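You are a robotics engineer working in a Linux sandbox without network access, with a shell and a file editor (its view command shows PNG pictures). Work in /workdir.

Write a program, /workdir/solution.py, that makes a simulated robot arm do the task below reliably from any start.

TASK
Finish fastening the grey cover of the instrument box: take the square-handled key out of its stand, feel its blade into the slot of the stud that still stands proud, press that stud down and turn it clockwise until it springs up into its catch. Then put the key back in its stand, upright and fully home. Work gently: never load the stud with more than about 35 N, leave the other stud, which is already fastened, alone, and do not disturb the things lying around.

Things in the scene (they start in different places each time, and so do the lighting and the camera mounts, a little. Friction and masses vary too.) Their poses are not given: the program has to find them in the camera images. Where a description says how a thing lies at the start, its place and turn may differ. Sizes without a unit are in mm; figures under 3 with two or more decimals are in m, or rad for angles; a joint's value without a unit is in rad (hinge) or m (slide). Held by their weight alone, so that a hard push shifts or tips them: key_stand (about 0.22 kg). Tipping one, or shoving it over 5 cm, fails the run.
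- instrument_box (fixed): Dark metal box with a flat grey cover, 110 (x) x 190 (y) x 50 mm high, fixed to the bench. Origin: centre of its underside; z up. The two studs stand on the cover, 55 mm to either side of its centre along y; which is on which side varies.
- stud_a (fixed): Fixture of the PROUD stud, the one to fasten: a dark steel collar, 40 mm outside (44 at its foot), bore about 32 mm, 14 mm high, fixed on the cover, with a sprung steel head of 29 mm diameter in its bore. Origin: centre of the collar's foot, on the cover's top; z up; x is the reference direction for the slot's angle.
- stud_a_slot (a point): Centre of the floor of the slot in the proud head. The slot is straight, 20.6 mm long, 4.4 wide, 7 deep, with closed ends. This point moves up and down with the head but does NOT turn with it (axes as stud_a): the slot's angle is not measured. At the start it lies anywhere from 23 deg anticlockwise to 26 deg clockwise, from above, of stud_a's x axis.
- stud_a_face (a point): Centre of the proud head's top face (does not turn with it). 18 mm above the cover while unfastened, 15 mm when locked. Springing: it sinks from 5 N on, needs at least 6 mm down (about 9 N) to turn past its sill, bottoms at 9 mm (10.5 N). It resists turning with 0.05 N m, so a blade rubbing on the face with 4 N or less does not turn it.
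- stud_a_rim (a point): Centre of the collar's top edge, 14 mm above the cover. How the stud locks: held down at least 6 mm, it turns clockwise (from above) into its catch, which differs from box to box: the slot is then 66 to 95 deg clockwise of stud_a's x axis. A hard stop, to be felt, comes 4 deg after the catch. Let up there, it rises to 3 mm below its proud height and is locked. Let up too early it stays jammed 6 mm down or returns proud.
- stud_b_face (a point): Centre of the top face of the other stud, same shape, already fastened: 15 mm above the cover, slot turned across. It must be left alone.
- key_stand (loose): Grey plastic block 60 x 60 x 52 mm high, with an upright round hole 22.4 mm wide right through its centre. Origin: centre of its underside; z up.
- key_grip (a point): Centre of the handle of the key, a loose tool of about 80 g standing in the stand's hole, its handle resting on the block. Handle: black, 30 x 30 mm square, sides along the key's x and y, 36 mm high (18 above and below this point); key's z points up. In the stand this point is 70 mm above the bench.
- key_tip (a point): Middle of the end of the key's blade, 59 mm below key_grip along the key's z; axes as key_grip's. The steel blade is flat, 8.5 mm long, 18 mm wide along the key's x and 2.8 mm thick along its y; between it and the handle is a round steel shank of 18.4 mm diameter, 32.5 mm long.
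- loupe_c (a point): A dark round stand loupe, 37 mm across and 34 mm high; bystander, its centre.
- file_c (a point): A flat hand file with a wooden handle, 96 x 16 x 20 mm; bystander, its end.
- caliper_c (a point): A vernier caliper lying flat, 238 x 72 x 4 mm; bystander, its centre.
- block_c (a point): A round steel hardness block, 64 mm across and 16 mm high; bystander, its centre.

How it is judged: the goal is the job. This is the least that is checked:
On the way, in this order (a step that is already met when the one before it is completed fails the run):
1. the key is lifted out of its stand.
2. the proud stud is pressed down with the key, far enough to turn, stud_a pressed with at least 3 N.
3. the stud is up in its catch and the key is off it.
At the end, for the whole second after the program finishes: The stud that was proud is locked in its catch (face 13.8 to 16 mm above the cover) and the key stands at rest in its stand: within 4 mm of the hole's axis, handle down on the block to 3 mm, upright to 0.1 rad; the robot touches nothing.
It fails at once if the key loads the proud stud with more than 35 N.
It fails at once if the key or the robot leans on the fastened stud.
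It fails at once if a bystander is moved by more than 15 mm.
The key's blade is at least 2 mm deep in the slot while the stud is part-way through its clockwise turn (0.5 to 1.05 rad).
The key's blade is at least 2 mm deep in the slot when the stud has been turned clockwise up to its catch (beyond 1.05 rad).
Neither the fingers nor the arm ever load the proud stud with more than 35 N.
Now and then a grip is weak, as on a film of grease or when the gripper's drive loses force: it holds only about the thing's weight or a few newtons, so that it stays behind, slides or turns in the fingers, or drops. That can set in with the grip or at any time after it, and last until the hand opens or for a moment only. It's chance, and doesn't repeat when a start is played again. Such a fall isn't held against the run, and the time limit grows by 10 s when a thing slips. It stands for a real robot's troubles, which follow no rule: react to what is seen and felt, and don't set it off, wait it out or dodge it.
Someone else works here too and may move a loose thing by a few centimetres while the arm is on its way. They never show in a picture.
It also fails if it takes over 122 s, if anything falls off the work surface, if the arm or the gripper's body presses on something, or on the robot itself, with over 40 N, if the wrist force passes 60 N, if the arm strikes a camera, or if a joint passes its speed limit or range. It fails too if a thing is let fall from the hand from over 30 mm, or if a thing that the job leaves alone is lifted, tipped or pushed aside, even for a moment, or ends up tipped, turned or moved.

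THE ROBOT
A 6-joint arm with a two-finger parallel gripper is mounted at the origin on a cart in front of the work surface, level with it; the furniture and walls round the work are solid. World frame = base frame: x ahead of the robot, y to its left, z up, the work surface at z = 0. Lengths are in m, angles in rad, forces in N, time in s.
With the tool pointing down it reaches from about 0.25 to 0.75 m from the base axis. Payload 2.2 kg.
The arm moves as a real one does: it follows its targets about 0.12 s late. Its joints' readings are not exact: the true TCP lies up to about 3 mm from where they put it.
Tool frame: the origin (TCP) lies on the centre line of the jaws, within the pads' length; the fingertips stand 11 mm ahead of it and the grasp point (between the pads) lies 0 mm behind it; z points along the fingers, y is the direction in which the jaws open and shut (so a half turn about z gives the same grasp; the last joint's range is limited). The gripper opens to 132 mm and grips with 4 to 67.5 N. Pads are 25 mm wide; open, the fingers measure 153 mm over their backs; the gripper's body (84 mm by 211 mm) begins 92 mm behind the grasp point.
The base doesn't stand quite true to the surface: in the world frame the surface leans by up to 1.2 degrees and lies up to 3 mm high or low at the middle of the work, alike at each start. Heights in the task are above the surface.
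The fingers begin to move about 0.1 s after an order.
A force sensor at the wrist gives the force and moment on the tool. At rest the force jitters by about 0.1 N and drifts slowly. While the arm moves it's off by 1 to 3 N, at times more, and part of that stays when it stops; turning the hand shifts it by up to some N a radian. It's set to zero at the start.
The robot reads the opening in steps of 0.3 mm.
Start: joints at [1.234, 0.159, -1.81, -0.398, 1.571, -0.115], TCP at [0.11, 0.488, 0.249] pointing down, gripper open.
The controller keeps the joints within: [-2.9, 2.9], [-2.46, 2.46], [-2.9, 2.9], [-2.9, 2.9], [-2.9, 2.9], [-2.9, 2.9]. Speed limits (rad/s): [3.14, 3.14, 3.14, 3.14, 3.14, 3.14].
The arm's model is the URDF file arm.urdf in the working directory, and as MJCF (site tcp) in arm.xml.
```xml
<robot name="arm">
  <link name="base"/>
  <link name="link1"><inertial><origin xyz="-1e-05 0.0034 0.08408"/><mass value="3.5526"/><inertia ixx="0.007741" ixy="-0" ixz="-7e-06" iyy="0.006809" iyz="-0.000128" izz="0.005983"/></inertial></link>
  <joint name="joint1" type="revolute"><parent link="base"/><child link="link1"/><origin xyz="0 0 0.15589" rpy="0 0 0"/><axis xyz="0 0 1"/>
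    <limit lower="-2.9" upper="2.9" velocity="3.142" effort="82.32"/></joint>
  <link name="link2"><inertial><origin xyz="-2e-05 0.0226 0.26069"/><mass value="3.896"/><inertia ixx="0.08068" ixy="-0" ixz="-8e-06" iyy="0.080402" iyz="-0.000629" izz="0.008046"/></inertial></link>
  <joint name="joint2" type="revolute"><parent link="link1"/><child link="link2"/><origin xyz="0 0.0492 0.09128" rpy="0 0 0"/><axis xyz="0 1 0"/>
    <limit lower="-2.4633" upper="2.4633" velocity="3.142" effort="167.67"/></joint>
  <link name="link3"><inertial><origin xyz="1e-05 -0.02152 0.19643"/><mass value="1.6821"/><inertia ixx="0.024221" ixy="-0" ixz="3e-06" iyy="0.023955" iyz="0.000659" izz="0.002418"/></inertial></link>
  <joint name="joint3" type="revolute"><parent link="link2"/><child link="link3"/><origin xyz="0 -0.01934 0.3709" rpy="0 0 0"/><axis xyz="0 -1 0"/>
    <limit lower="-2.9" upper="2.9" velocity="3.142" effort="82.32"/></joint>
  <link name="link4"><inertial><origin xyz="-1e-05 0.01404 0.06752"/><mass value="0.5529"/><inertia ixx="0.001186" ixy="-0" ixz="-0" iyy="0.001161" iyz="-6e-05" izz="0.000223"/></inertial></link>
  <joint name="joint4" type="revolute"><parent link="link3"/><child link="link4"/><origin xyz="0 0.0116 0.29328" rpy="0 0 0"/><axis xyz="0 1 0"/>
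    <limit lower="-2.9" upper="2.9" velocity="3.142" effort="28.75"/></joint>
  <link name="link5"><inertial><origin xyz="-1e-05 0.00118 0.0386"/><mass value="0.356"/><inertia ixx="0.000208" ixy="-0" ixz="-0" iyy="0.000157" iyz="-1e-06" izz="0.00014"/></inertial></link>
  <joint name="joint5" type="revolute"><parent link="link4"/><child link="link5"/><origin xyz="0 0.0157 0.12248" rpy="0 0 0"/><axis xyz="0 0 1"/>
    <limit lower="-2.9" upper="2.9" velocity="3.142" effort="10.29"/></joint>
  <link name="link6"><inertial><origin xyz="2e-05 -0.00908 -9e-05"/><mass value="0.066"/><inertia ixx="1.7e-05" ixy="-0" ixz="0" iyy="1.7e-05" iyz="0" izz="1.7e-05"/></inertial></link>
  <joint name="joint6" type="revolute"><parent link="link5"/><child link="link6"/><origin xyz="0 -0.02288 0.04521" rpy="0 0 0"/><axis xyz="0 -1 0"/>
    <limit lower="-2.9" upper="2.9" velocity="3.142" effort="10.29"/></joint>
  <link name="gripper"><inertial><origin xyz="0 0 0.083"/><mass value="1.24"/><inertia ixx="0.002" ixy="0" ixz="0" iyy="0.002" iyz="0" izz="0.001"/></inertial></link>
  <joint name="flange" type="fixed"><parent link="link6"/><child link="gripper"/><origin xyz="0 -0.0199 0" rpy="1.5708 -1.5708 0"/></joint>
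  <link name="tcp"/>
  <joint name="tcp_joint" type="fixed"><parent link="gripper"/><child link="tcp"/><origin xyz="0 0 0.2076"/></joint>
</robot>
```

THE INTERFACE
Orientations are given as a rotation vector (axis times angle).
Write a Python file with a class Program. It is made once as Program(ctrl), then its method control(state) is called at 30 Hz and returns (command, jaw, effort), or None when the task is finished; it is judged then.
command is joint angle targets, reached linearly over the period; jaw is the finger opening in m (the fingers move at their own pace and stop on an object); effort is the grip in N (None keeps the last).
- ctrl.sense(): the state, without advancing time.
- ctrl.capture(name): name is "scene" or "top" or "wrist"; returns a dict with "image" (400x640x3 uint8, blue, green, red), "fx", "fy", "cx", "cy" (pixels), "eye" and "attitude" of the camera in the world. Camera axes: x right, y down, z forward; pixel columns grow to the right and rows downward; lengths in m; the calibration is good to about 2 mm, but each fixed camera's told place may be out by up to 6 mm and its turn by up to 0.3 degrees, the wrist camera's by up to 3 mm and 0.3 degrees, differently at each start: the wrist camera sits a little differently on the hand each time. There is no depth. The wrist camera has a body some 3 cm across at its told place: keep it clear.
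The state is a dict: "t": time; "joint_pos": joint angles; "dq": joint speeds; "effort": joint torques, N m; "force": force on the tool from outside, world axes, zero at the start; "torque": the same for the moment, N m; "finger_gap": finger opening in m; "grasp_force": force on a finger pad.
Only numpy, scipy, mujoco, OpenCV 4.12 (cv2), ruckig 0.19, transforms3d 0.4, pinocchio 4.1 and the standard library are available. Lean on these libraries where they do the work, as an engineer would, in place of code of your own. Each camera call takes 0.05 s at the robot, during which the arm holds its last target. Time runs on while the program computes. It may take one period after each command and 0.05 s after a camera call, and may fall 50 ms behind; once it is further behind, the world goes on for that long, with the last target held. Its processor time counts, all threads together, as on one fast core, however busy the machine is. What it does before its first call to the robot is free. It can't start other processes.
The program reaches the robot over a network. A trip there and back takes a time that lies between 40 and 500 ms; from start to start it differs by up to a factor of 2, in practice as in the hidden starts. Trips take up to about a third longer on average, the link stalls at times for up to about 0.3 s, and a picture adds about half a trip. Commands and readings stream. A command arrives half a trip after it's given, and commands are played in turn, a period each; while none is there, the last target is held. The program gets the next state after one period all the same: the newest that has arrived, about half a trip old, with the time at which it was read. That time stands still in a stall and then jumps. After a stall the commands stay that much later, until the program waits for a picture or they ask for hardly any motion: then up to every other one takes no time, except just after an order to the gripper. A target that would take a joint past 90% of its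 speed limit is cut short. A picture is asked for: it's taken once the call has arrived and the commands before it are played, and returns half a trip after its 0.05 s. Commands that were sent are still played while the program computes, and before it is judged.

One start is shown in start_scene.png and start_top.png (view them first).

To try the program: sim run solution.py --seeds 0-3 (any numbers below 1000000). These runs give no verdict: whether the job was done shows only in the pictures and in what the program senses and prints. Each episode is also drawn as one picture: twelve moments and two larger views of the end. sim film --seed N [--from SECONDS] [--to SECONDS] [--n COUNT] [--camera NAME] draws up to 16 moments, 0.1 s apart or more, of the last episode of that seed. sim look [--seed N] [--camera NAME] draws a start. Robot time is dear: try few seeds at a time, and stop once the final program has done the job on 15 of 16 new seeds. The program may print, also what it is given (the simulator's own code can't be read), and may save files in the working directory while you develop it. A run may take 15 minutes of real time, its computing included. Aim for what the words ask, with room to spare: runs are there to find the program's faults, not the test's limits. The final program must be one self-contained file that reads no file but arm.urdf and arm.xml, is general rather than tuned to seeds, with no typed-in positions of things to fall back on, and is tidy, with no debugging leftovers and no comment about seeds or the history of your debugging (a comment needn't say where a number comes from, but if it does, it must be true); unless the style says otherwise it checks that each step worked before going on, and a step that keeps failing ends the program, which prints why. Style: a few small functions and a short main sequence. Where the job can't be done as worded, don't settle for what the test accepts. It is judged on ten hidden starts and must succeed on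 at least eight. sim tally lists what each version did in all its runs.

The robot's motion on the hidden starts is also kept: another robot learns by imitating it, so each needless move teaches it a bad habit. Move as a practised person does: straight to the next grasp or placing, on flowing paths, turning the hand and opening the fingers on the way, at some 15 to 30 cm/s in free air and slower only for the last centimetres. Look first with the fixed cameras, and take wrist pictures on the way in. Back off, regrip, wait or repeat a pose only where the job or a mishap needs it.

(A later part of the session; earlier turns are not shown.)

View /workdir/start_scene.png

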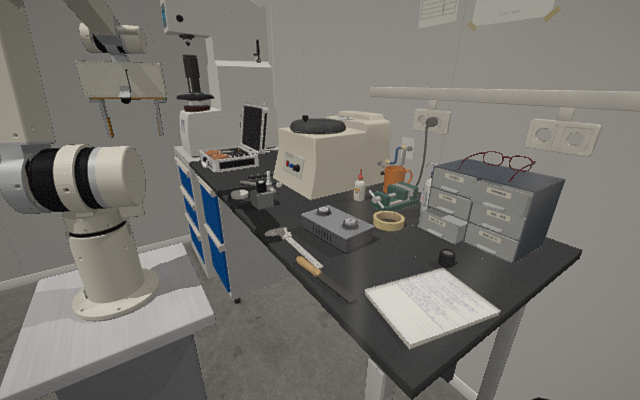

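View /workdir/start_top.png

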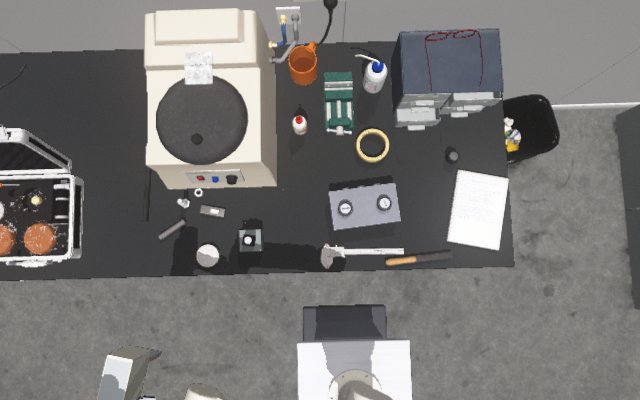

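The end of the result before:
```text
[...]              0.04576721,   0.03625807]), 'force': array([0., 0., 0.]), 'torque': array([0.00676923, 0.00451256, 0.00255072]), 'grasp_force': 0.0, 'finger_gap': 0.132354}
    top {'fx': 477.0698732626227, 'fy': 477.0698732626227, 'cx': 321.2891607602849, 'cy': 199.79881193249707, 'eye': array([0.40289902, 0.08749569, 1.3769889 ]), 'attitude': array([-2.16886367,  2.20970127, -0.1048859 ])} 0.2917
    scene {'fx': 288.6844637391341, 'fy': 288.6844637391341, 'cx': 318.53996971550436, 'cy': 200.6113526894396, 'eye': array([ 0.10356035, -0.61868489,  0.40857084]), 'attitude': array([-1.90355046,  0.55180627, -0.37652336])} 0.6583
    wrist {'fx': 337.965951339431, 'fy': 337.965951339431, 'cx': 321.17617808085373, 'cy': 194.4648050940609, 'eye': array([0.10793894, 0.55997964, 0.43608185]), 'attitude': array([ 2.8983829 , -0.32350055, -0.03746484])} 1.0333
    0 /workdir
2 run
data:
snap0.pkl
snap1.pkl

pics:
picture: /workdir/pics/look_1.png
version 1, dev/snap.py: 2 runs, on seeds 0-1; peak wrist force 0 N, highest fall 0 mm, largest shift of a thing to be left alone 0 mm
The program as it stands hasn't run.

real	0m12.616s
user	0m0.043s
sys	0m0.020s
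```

```bash
cd /workdir; for s in 3 4 5 6 7 8 9 10 11 12 13; do sim look --seed $s --camera top; done; sim look --seed 2 --camera wrist; python3 -c "
import cv2,glob
for f in sorted(glob.glob('pics/*')): print(f,cv2.imread(f).shape)"
```

View /workdir/pics/look_1.png

```text
picture: /workdir/pics/look_2.png
picture: /workdir/pics/look_3.png
picture: /workdir/pics/look_4.png
picture: /workdir/pics/look_5.png
picture: /workdir/pics/look_6.png
picture: /workdir/pics/look_7.png
picture: /workdir/pics/look_8.png
picture: /workdir/pics/look_9.png
picture: /workdir/pics/look_10.png
picture: /workdir/pics/look_11.png
picture: /workdir/pics/look_12.png
picture: /workdir/pics/look_13.png
pics/look_1.png (400, 640, 3)
pics/look_10.png (400, 640, 3)
pics/look_11.png (400, 640, 3)
pics/look_12.png (400, 640, 3)
pics/look_13.png (400, 640, 3)
pics/look_2.png (400, 640, 3)
pics/look_3.png (400, 640, 3)
pics/look_4.png (400, 640, 3)
pics/look_5.png (400, 640, 3)
pics/look_6.png (400, 640, 3)
pics/look_7.png (400, 640, 3)
pics/look_8.png (400, 640, 3)
pics/look_9.png (400, 640, 3)
```

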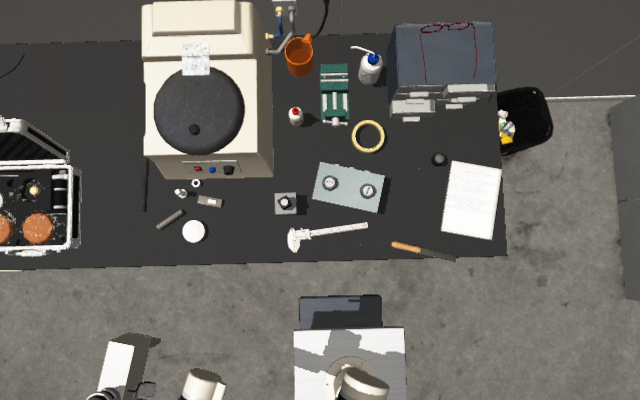

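```bash
cd /workdir; python3 -c "
import cv2,numpy as np
ims=[cv2.resize(cv2.imread(f'pics/look_{i}.png')[130:290,170:480],None,fx=2,fy=2,interpolation=cv2.INTER_CUBIC) for i in range(1,13)]
cv2.imwrite('data/m.png',np.vstack([np.hstack(ims[i:i+3]) for i in range(0,12,3)]))"
```

View /workdir/data/m.png

View /workdir/pics/look_13.png

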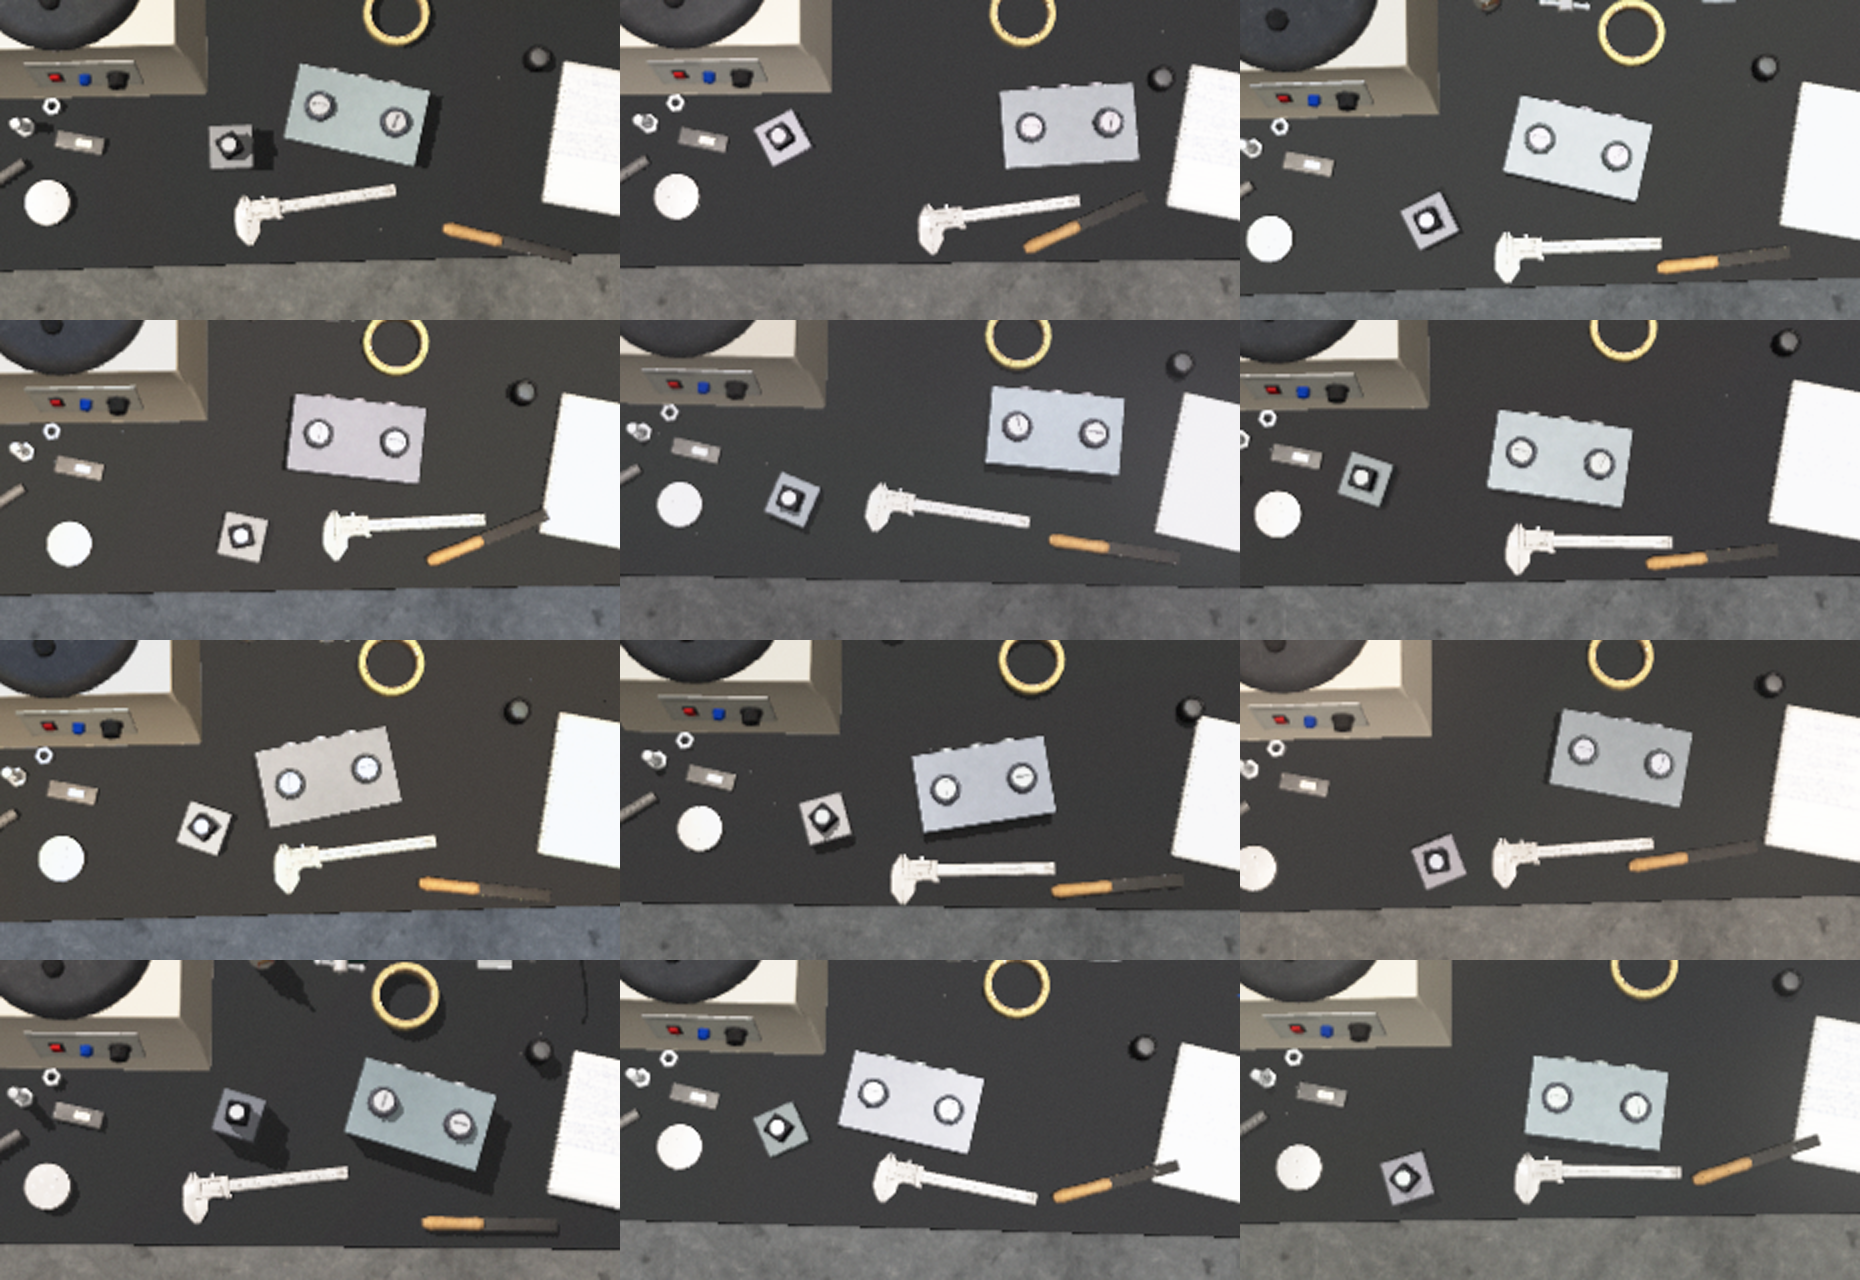

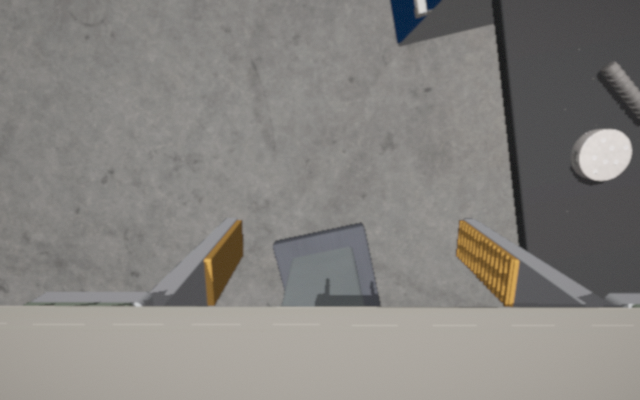

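```bash
cd /workdir; cat > dev/a.py <<'E'
import numpy as np, pickle, mujoco, cv2
from scipy.spatial.transform import Rotation as Ro
np.set_printoptions(precision=4,suppress=True)
m=mujoco.MjModel.from_xml_path('arm.xml'); d=mujoco.MjData(m)
for i in (0,1):
    s=pickle.load(open(f'data/snap{i}.pkl','rb'))
    d.qpos[:]=s['state']['joint_pos']; mujoco.mj_kinematics(m,d)
    p=d.site_xpos[0]; R=d.site_xmat[0].reshape(3,3); print(p,R)
    w=s['wrist']; print(R.T@(w['eye']-p)); print(R.T@Ro.from_rotvec(w['attitude']).as_matrix())
    cv2.imwrite(f'data/s{i}.png',np.vstack([cv2.resize(s['scene']['image'][90:290,170:490],None,fx=4,fy=4,interpolation=cv2.INTER_CUBIC),cv2.resize(s['top']['image'][0:280,130:450],None,fx=4,fy=4,interpolation=cv2.INTER_CUBIC)]))
E
python3 dev/a.py
```

View /workdir/data/s1.png

```text
[0.1098 0.4873 0.2486] [[ 0.22    0.9755 -0.0007]
 [ 0.9755 -0.22   -0.002 ]
 [-0.0022 -0.0003 -1.    ]]
[ 0.0701 -0.0179 -0.1876]
[[-0.0006 -0.975  -0.2224]
 [ 1.     -0.0005 -0.0003]
 [ 0.0002 -0.2224  0.975 ]]
[0.1099 0.4873 0.2486] [[ 0.22    0.9755 -0.0007]
 [ 0.9755 -0.22   -0.002 ]
 [-0.0021 -0.0002 -1.    ]]
[ 0.0701 -0.0179 -0.1876]
[[-0.0006 -0.975  -0.2224]
 [ 1.     -0.0005 -0.0003]
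 [ 0.0002 -0.2224  0.975 ]]
```

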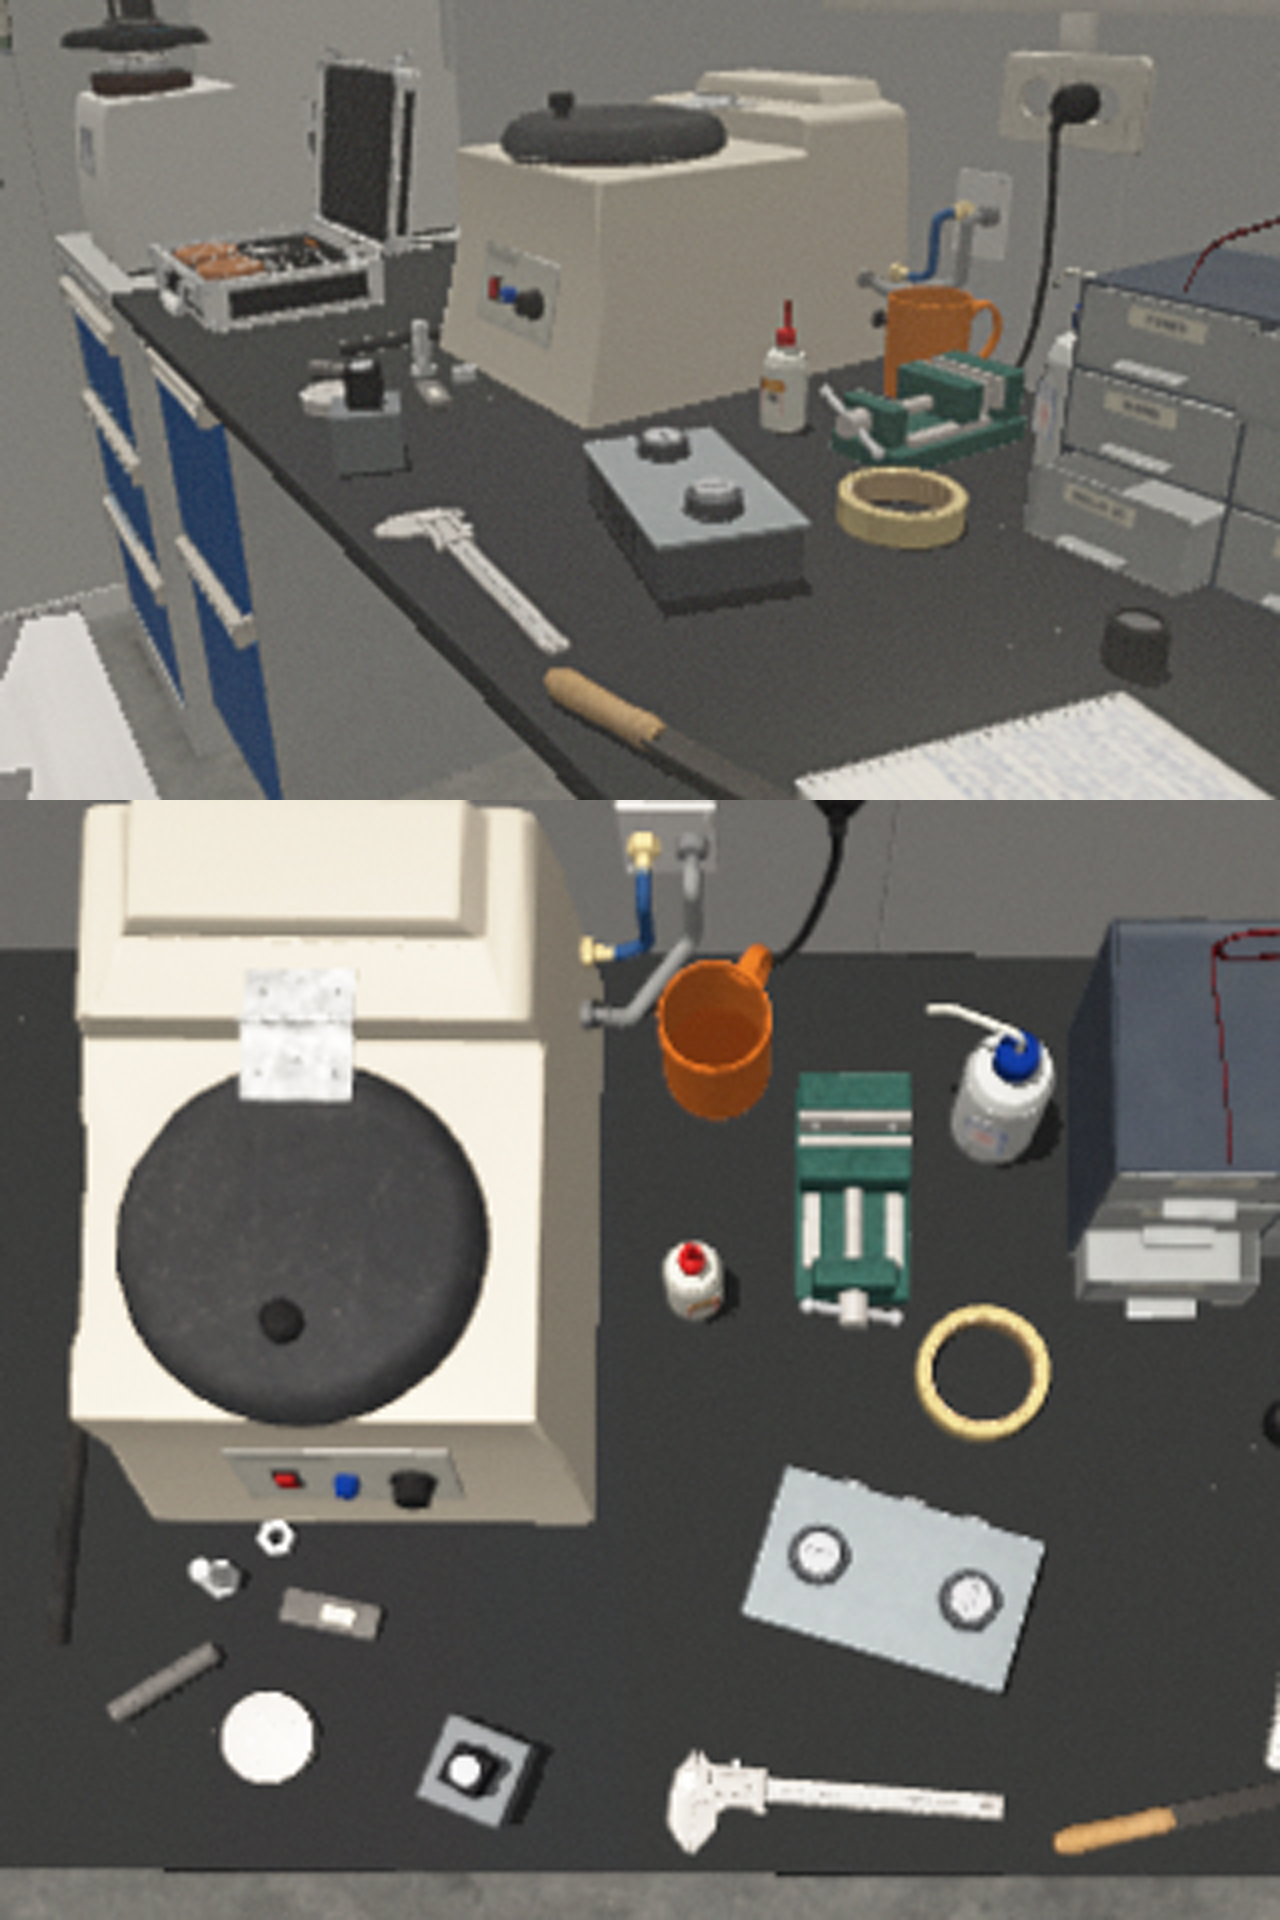

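```bash
cd /workdir; cat > dev/lib.py <<'E'
import numpy as np, cv2, mujoco
from scipy.spatial.transform import Rotation
class View:
    def __init__(s, shot):
        s.image=shot['image']; s.grey=cv2.cvtColor(shot['image'],cv2.COLOR_BGR2GRAY).astype(np.float32)
        s.K=np.array([[shot['fx'],0,shot['cx']],[0,shot['fy'],shot['cy']],[0,0,1]])
        s.eye=np.array(shot['eye']); s.R=Rotation.from_rotvec(shot['attitude']).as_matrix()
    def project(s,p):
        c=(np.asarray(p)-s.eye)@s.R@s.K.T
        return c[...,:2]/c[...,2:]
    def sample(s,p,img=None):
        uv=s.project(p).astype(np.float32)
        return cv2.remap(s.grey if img is None else img,uv[...,0],uv[...,1],cv2.INTER_LINEAR)
def grid(c,half,step,z):
    a=np.arange(-half,half+step/2,step)
    X,Y=np.meshgrid(a+c[0],a+c[1],indexing='ij')
    return np.dstack([X,Y,np.full_like(X,z)])
def peaks(score,G,n,gap):
    top=np.argwhere((score==cv2.dilate(score,np.ones((gap,gap)))))
    top=sorted(top,key=lambda ij:-score[tuple(ij)])[:n]
    return [(float(score[tuple(ij)]),G[tuple(ij)]) for ij in top]
def ncc(img,t):
    h=t.shape[0]//2
    return np.pad(cv2.matchTemplate(img,t.astype(np.float32),cv2.TM_CCOEFF_NORMED),h)
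def find_studs(v):
    G=grid((0.45,0),0.45,0.002,0.065); img=v.sample(G)
    r=np.linalg.norm(grid((0,0),0.028,0.002,0),axis=2)
    t=cv2.GaussianBlur(np.select([r<.0145,r<.021],[1,.25],.7),(0,0),.8)
    P=peaks(ncc(img,t),G,8,9)
    best=max(((a[0]+b[0],a[1],b[1]) for a in P for b in P if abs(np.linalg.norm(a[1]-b[1])-.11)<.008),key=lambda x:x[0])
    return best,[round(p[0],2) for p in P]
def find_key(v):
    G=grid((0.45,0),0.45,0.002,0.088); img=v.sample(G)
    r=np.linalg.norm(grid((0,0),0.026,0.002,0),axis=2)
    t=cv2.GaussianBlur(np.select([r<.0105,r<.018],[1,.1],.45),(0,0),.8)
    return peaks(ncc(img,t),G,3,9)
E
cat > dev/b.py <<'E'
import sys; sys.path.insert(0,'dev')
from lib import *; import pickle
np.set_printoptions(precision=3,suppress=True)
s=pickle.load(open('data/snap0.pkl','rb'))['top']
for i in range(1,13):
    s['image']=cv2.imread(f'pics/look_{i}.png'); v=View(s)
    print(find_studs(v)); print('   ',find_key(v))
E
python3 dev/b.py
```

```text
((1.6793275475502014, array([0.554, 0.04 , 0.065]), array([ 0.53 , -0.064,  0.065])), [0.86, 0.82, 0.81, 0.55, 0.52, 0.42, 0.42, 0.41])
    [(0.7982375621795654, array([ 0.612, -0.26 ,  0.088])), (0.6546936631202698, array([0.5  , 0.166, 0.088])), (0.6242209672927856, array([0.72 , 0.024, 0.088]))]
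((1.708004355430603, array([ 0.522, -0.086,  0.065]), array([ 0.526, -0.194,  0.065])), [0.9, 0.81, 0.78, 0.51, 0.48, 0.43, 0.42, 0.4])
    [(0.841917097568512, array([ 0.584, -0.264,  0.088])), (0.6089394092559814, array([ 0.52 , -0.082,  0.088])), (0.5631240010261536, array([0.72 , 0.014, 0.088]))]
((1.6487609148025513, array([0.508, 0.07 , 0.065]), array([ 0.482, -0.038,  0.065])), [0.83, 0.81, 0.78, 0.5, 0.44, 0.43, 0.42, 0.41])
    [(0.7995615601539612, array([ 0.6  , -0.244,  0.088])), (0.6720622181892395, array([0.4  , 0.224, 0.088])), (0.5491913557052612, array([0.506, 0.068, 0.088]))]
((1.7846099734306335, array([0.544, 0.042, 0.065]), array([ 0.53 , -0.064,  0.065])), [0.9, 0.89, 0.74, 0.52, 0.49, 0.45, 0.43, 0.43])
    [(0.7912790179252625, array([ 0.594, -0.24 ,  0.088])), (0.6446454524993896, array([0.404, 0.15 , 0.088])), (0.618286669254303, array([0.54 , 0.044, 0.088]))]
((1.6626253724098206, array([ 0.552, -0.068,  0.065]), array([ 0.54 , -0.174,  0.065])), [0.84, 0.83, 0.75, 0.53, 0.49, 0.43, 0.43, 0.43])
    [(0.7984021306037903, array([ 0.632, -0.294,  0.088])), (0.6461105942726135, array([0.456, 0.246, 0.088])), (0.5691123604774475, array([ 0.548, -0.064,  0.088]))]
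((1.7604760527610779, array([ 0.5  , -0.014,  0.065]), array([0.518, 0.094, 0.065])), [0.89, 0.87, 0.75, 0.51, 0.45, 0.44, 0.42, 0.42])
    [(0.7568956017494202, array([ 0.662, -0.274,  0.088])), (0.6969946026802063, array([0.486, 0.31 , 0.088])), (0.5622850656509399, array([ 0.498, -0.012,  0.088]))]
((1.8521406650543213, array([0.502, 0.082, 0.065]), array([ 0.522, -0.024,  0.065])), [0.93, 0.93, 0.76, 0.5, 0.47, 0.43, 0.41, 0.41])
    [(0.8393216729164124, array([ 0.596, -0.232,  0.088])), (0.5984766483306885, array([ 0.52 , -0.022,  0.088])), (0.5973513126373291, array([0.5  , 0.082, 0.088]))]
((1.8074942827224731, array([0.494, 0.034, 0.065]), array([ 0.508, -0.072,  0.065])), [0.91, 0.9, 0.56, 0.51, 0.44, 0.42, 0.42, 0.42])
    [(0.6108741164207458, array([0.492, 0.036, 0.088])), (0.5820525288581848, array([0.714, 0.   , 0.088])), (0.5653666257858276, array([ 0.506, -0.07 ,  0.088]))]
((1.8378542065620422, array([0.548, 0.008, 0.065]), array([ 0.526, -0.098,  0.065])), [0.94, 0.9, 0.72, 0.5, 0.45, 0.44, 0.42, 0.41])
    [(0.8105273246765137, array([ 0.632, -0.254,  0.088])), (0.686233401298523, array([0.398, 0.21 , 0.088])), (0.6656980514526367, array([0.546, 0.01 , 0.088]))]
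((1.6738282442092896, array([ 0.502, -0.046,  0.065]), array([ 0.468, -0.15 ,  0.065])), [0.84, 0.83, 0.73, 0.56, 0.54, 0.44, 0.43, 0.42])
    [(0.8069660663604736, array([0.49 , 0.154, 0.088])), (0.7493394017219543, array([ 0.568, -0.262,  0.088])), (0.619800329208374, array([0.694, 0.012, 0.088]))]
((1.7155876755714417, array([0.518, 0.134, 0.065]), array([0.492, 0.03 , 0.065])), [0.87, 0.85, 0.74, 0.54, 0.51, 0.44, 0.43, 0.42])
    [(0.8254929780960083, array([ 0.572, -0.24 ,  0.088])), (0.6843096017837524, array([0.472, 0.262, 0.088])), (0.5898122787475586, array([0.516, 0.132, 0.088]))]
((1.8666885495185852, array([0.51 , 0.046, 0.065]), array([ 0.494, -0.064,  0.065])), [0.94, 0.93, 0.76, 0.52, 0.5, 0.46, 0.43, 0.42])
    [(0.777424156665802, array([ 0.662, -0.278,  0.088])), (0.7324734330177307, array([0.402, 0.254, 0.088])), (0.5714195370674133, array([ 0.494, -0.06 ,  0.088]))]
```

```bash
cd /workdir; cat >> dev/lib.py <<'E'
def find_key(v):
    G=grid((0.45,0),0.45,0.002,0.075); img=v.sample(G)
    r=np.linalg.norm(grid((0,0),0.046,0.002,0),axis=2)
    t=cv2.GaussianBlur(np.select([r<.0105,r<.018,r<.034],[1,.1,.55],.2),(0,0),1.)
    sc=ncc(img,t)
    cap=cv2.blur(img,(5,5))
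    sc[cap<170]=0
    return peaks(sc,G,3,9)
E
python3 dev/b.py | grep '^  '
```

```text
    [(0.7782454490661621, array([0.5  , 0.166, 0.075])), (0.5594439506530762, array([0.4  , 0.13 , 0.075])), (0.5494413375854492, array([0.67 , 0.27 , 0.075]))]
    [(0.7930524945259094, array([0.514, 0.26 , 0.075])), (0.7024378180503845, array([0.436, 0.4  , 0.075])), (0.5562132000923157, array([0.386, 0.044, 0.075]))]
    [(0.8345836997032166, array([0.4  , 0.224, 0.075])), (0.560483455657959, array([0.35 , 0.104, 0.075])), (0.5512884259223938, array([0.642, 0.282, 0.075]))]
    [(0.8344497084617615, array([0.404, 0.15 , 0.075])), (0.6970700025558472, array([0.398, 0.384, 0.075])), (0.572476327419281, array([0.404, 0.01 , 0.075]))]
    [(0.8148177266120911, array([0.456, 0.248, 0.075])), (0.6937429904937744, array([0.452, 0.398, 0.075])), (0.5713739991188049, array([0.442, 0.114, 0.075]))]
    [(0.8134742975234985, array([0.486, 0.312, 0.075])), (0.5671705007553101, array([0.386, 0.088, 0.075])), (0.5483120083808899, array([0.68 , 0.294, 0.075]))]
    [(0.8036916255950928, array([0.444, 0.204, 0.075])), (0.7098134160041809, array([0.406, 0.396, 0.075])), (0.5631076097488403, array([0.388, 0.076, 0.075]))]
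    [(0.7913801670074463, array([0.458, 0.202, 0.075])), (0.6948451995849609, array([0.446, 0.37 , 0.075])), (0.5493687987327576, array([0.676, 0.248, 0.075]))]
    [(0.8381232619285583, array([0.398, 0.212, 0.075])), (0.5576180219650269, array([0.396, 0.106, 0.075])), (0.551366925239563, array([0.738, 0.14 , 0.075]))]
    [(0.8469663858413696, array([0.49 , 0.156, 0.075])), (0.5861021280288696, array([0.72 , 0.132, 0.075])), (0.5602480173110962, array([0.378, 0.2  , 0.075]))]
    [(0.8290436267852783, array([0.472, 0.262, 0.075])), (0.7025173902511597, array([0.448, 0.396, 0.075])), (0.566103994846344, array([0.398, 0.104, 0.075]))]
    [(0.82730633020401, array([0.402, 0.254, 0.075])), (0.713469386100769, array([0.42 , 0.398, 0.075])), (0.5660902857780457, array([0.4  , 0.076, 0.075]))]
```

```bash
cd /workdir; cat >> dev/lib.py <<'E'
def down(yaw): return Rotation.from_euler('z',yaw).as_matrix()@np.diag([1.,-1,-1])
class Arm:
    def __init__(s):
        s.m=mujoco.MjModel.from_xml_path('arm.xml'); s.d=mujoco.MjData(s.m)
    def fk(s,q):
        s.d.qpos[:]=q; mujoco.mj_kinematics(s.m,s.d)
        return s.d.site_xpos[0].copy(), s.d.site_xmat[0].reshape(3,3).copy()
    def ik(s,p,R,q):
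        J=np.zeros((6,6))
        for _ in range(20):
            p0,R0=s.fk(q); e=np.r_[p-p0,Rotation.from_matrix(R@R0.T).as_rotvec()]
            if np.abs(e).max()<1e-6: break
            mujoco.mj_comPos(s.m,s.d); mujoco.mj_jacSite(s.m,s.d,J[:3],J[3:],0)
            q=q+np.linalg.solve(J.T@J+1e-6*np.eye(6),J.T@e)
        return q
E
cat > dev/explore.py <<'E'
import sys,os,pickle; sys.path.insert(0,'/workdir/dev')
from lib import *
class Program:
    def __init__(s,c):
        s.c=c; s.arm=Arm(); s.st=c.sense(); s.q=s.st['joint_pos']; s.p,R=s.arm.fk(s.q); s.yaw=np.arctan2(R[1,0],R[0,0]); s.jaw=.06
        s.shots=[]; s.log=[]; s.g=s.main()
    def control(s,st):
        s.st=st; s.log.append((st,s.q.copy()))
        try: next(s.g)
        except StopIteration:
            pickle.dump((s.shots,s.log),open(f'data/ex_{int(s.key[0]*1000)}_{int(s.key[1]*1000)}.pkl','wb')); return None
        return s.q,s.jaw,30
    def move(s,p,yaw,T):
        p0,y0=s.p,s.yaw; n=int(T*30)
        for i in range(1,n+1):
            u=i/n; u=u**3*(10-15*u+6*u*u)
            s.p=p0+(np.array(p)-p0)*u; s.yaw=y0+(yaw-y0)*u
            s.q=s.arm.ik(s.p,down(s.yaw),s.q); yield
        for i in range(4): yield
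    def shot(s,n):
        d=s.c.capture(n); s.shots.append((n,d,s.c.sense(),s.q.copy())); return View(d)
    def main(s):
        v=s.shot('top'); k=s.key=find_key(v)[0][1]; (_,a,b),_=find_studs(v); print(k,a,b)
        yield from s.move([k[0],k[1],.19],0,2.2); s.shot('wrist')
        yield from s.move([k[0],k[1],.125],0,.8); s.shot('wrist')
        c=(a+b)/2
        yield from s.move([c[0],c[1],.17],0,1.5); s.shot('wrist')
        yield from s.move([a[0],a[1],.14],0,.8); s.shot('wrist')
        yield from s.move([a[0],a[1],.14],1.5,1.2); s.shot('wrist')
E
sim run dev/explore.py --seeds 2-4; ls data; python3 - <<'E'
import pickle,glob,cv2,numpy as np
rows=[]
for f in sorted(glob.glob('data/ex_*')):
    sh,log=pickle.load(open(f,'rb')); rows.append(np.vstack([s[1]['image'][:320] for s in sh[1:]]))
cv2.imwrite('data/m.png',np.hstack(rows))
E
```

View /workdir/data/m.png

```text
seed 2: ran (10.77 s, 0.19 s of it while the program computed)
  peaks (forces smoothed over 0.04 s; joint_speed as a share of its limit): {'wrist_N': 1.32, 'joint_speed': 0.7}
  printed:
    [0.518 0.172 0.075] [0.572 0.044 0.065] [ 0.546 -0.062  0.065]
seed 3: ran (11.77 s, 0.28 s of it while the program computed)
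  peaks (forces smoothed over 0.04 s; joint_speed as a share of its limit): {'wrist_N': 1.47, 'joint_speed': 0.72}
  printed:
    [0.526 0.268 0.075] [ 0.536 -0.084  0.065] [ 0.542 -0.194  0.065]
seed 4: ran (11.49 s, 0.14 s of it while the program computed)
  peaks (forces smoothed over 0.04 s; joint_speed as a share of its limit): {'wrist_N': 2.05, 'joint_speed': 0.72}
  printed:
    [0.438 0.22  0.075] [0.546 0.064 0.065] [ 0.518 -0.042  0.065]
seed 2 drawn, picture: /workdir/pics/film_5_2.png
seed 3 drawn, picture: /workdir/pics/film_5_3.png
seed 4 drawn, picture: /workdir/pics/film_5_4.png
3 run
ex_438_220.pkl
ex_518_172.pkl
ex_526_268.pkl
m.png
s0.png
s1.png
snap0.pkl
snap1.pkl
```

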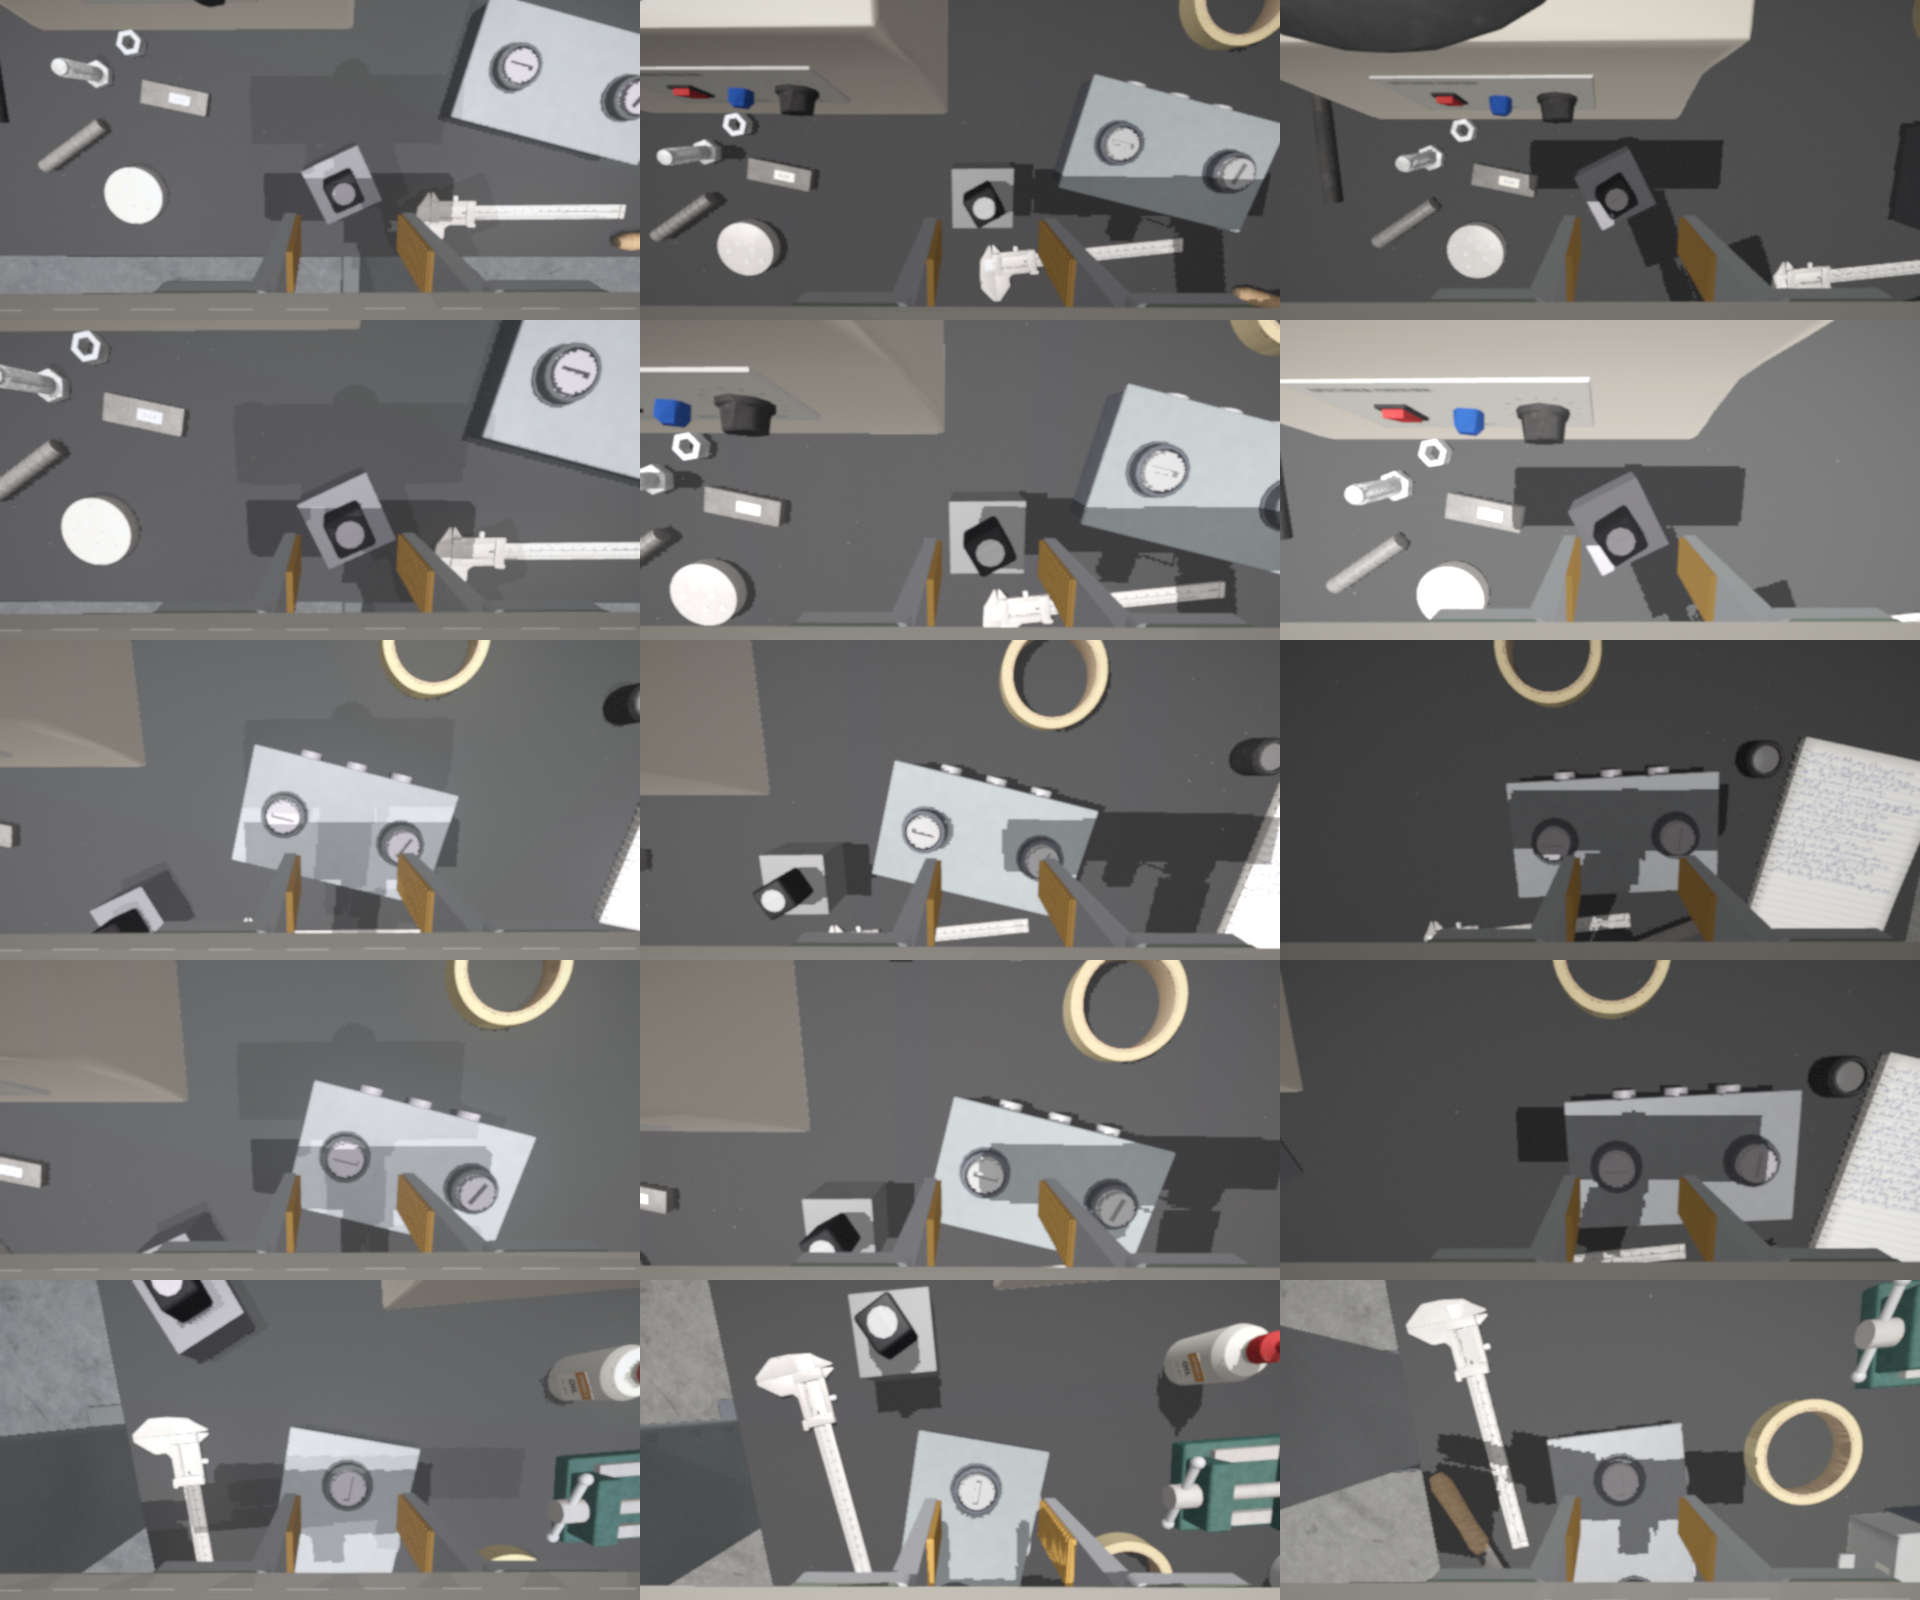

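```bash
cd /workdir; cat > dev/c.py <<'E'
import sys; sys.path.insert(0,'dev')
from lib import *; import pickle,glob
rows=[]
for f in sorted(glob.glob('data/ex_*')):
    sh,log=pickle.load(open(f,'rb')); top=View(sh[0][1]); k=find_key(top)[0][1]; (_,a,b),_=find_studs(top)
    row=[]
    for i,p in [(2,k),(3,a),(3,b),(4,a),(4,b),(5,a)]:
        v=View(sh[i][1]); u=v.project(p); c=cv2.getRectSubPix(v.image,(80,80),tuple(np.round(u)+.5)).astype(float)
        c=np.clip(c*255/np.percentile(c,99),0,255).astype(np.uint8)
        row.append(cv2.resize(c,None,fx=4,fy=4,interpolation=cv2.INTER_CUBIC))
    rows.append(np.hstack(row))
cv2.imwrite('data/m.png',np.vstack(rows))
E
python3 dev/c.py
```

View /workdir/data/m.png

View /workdir/pics/film_5_3.png

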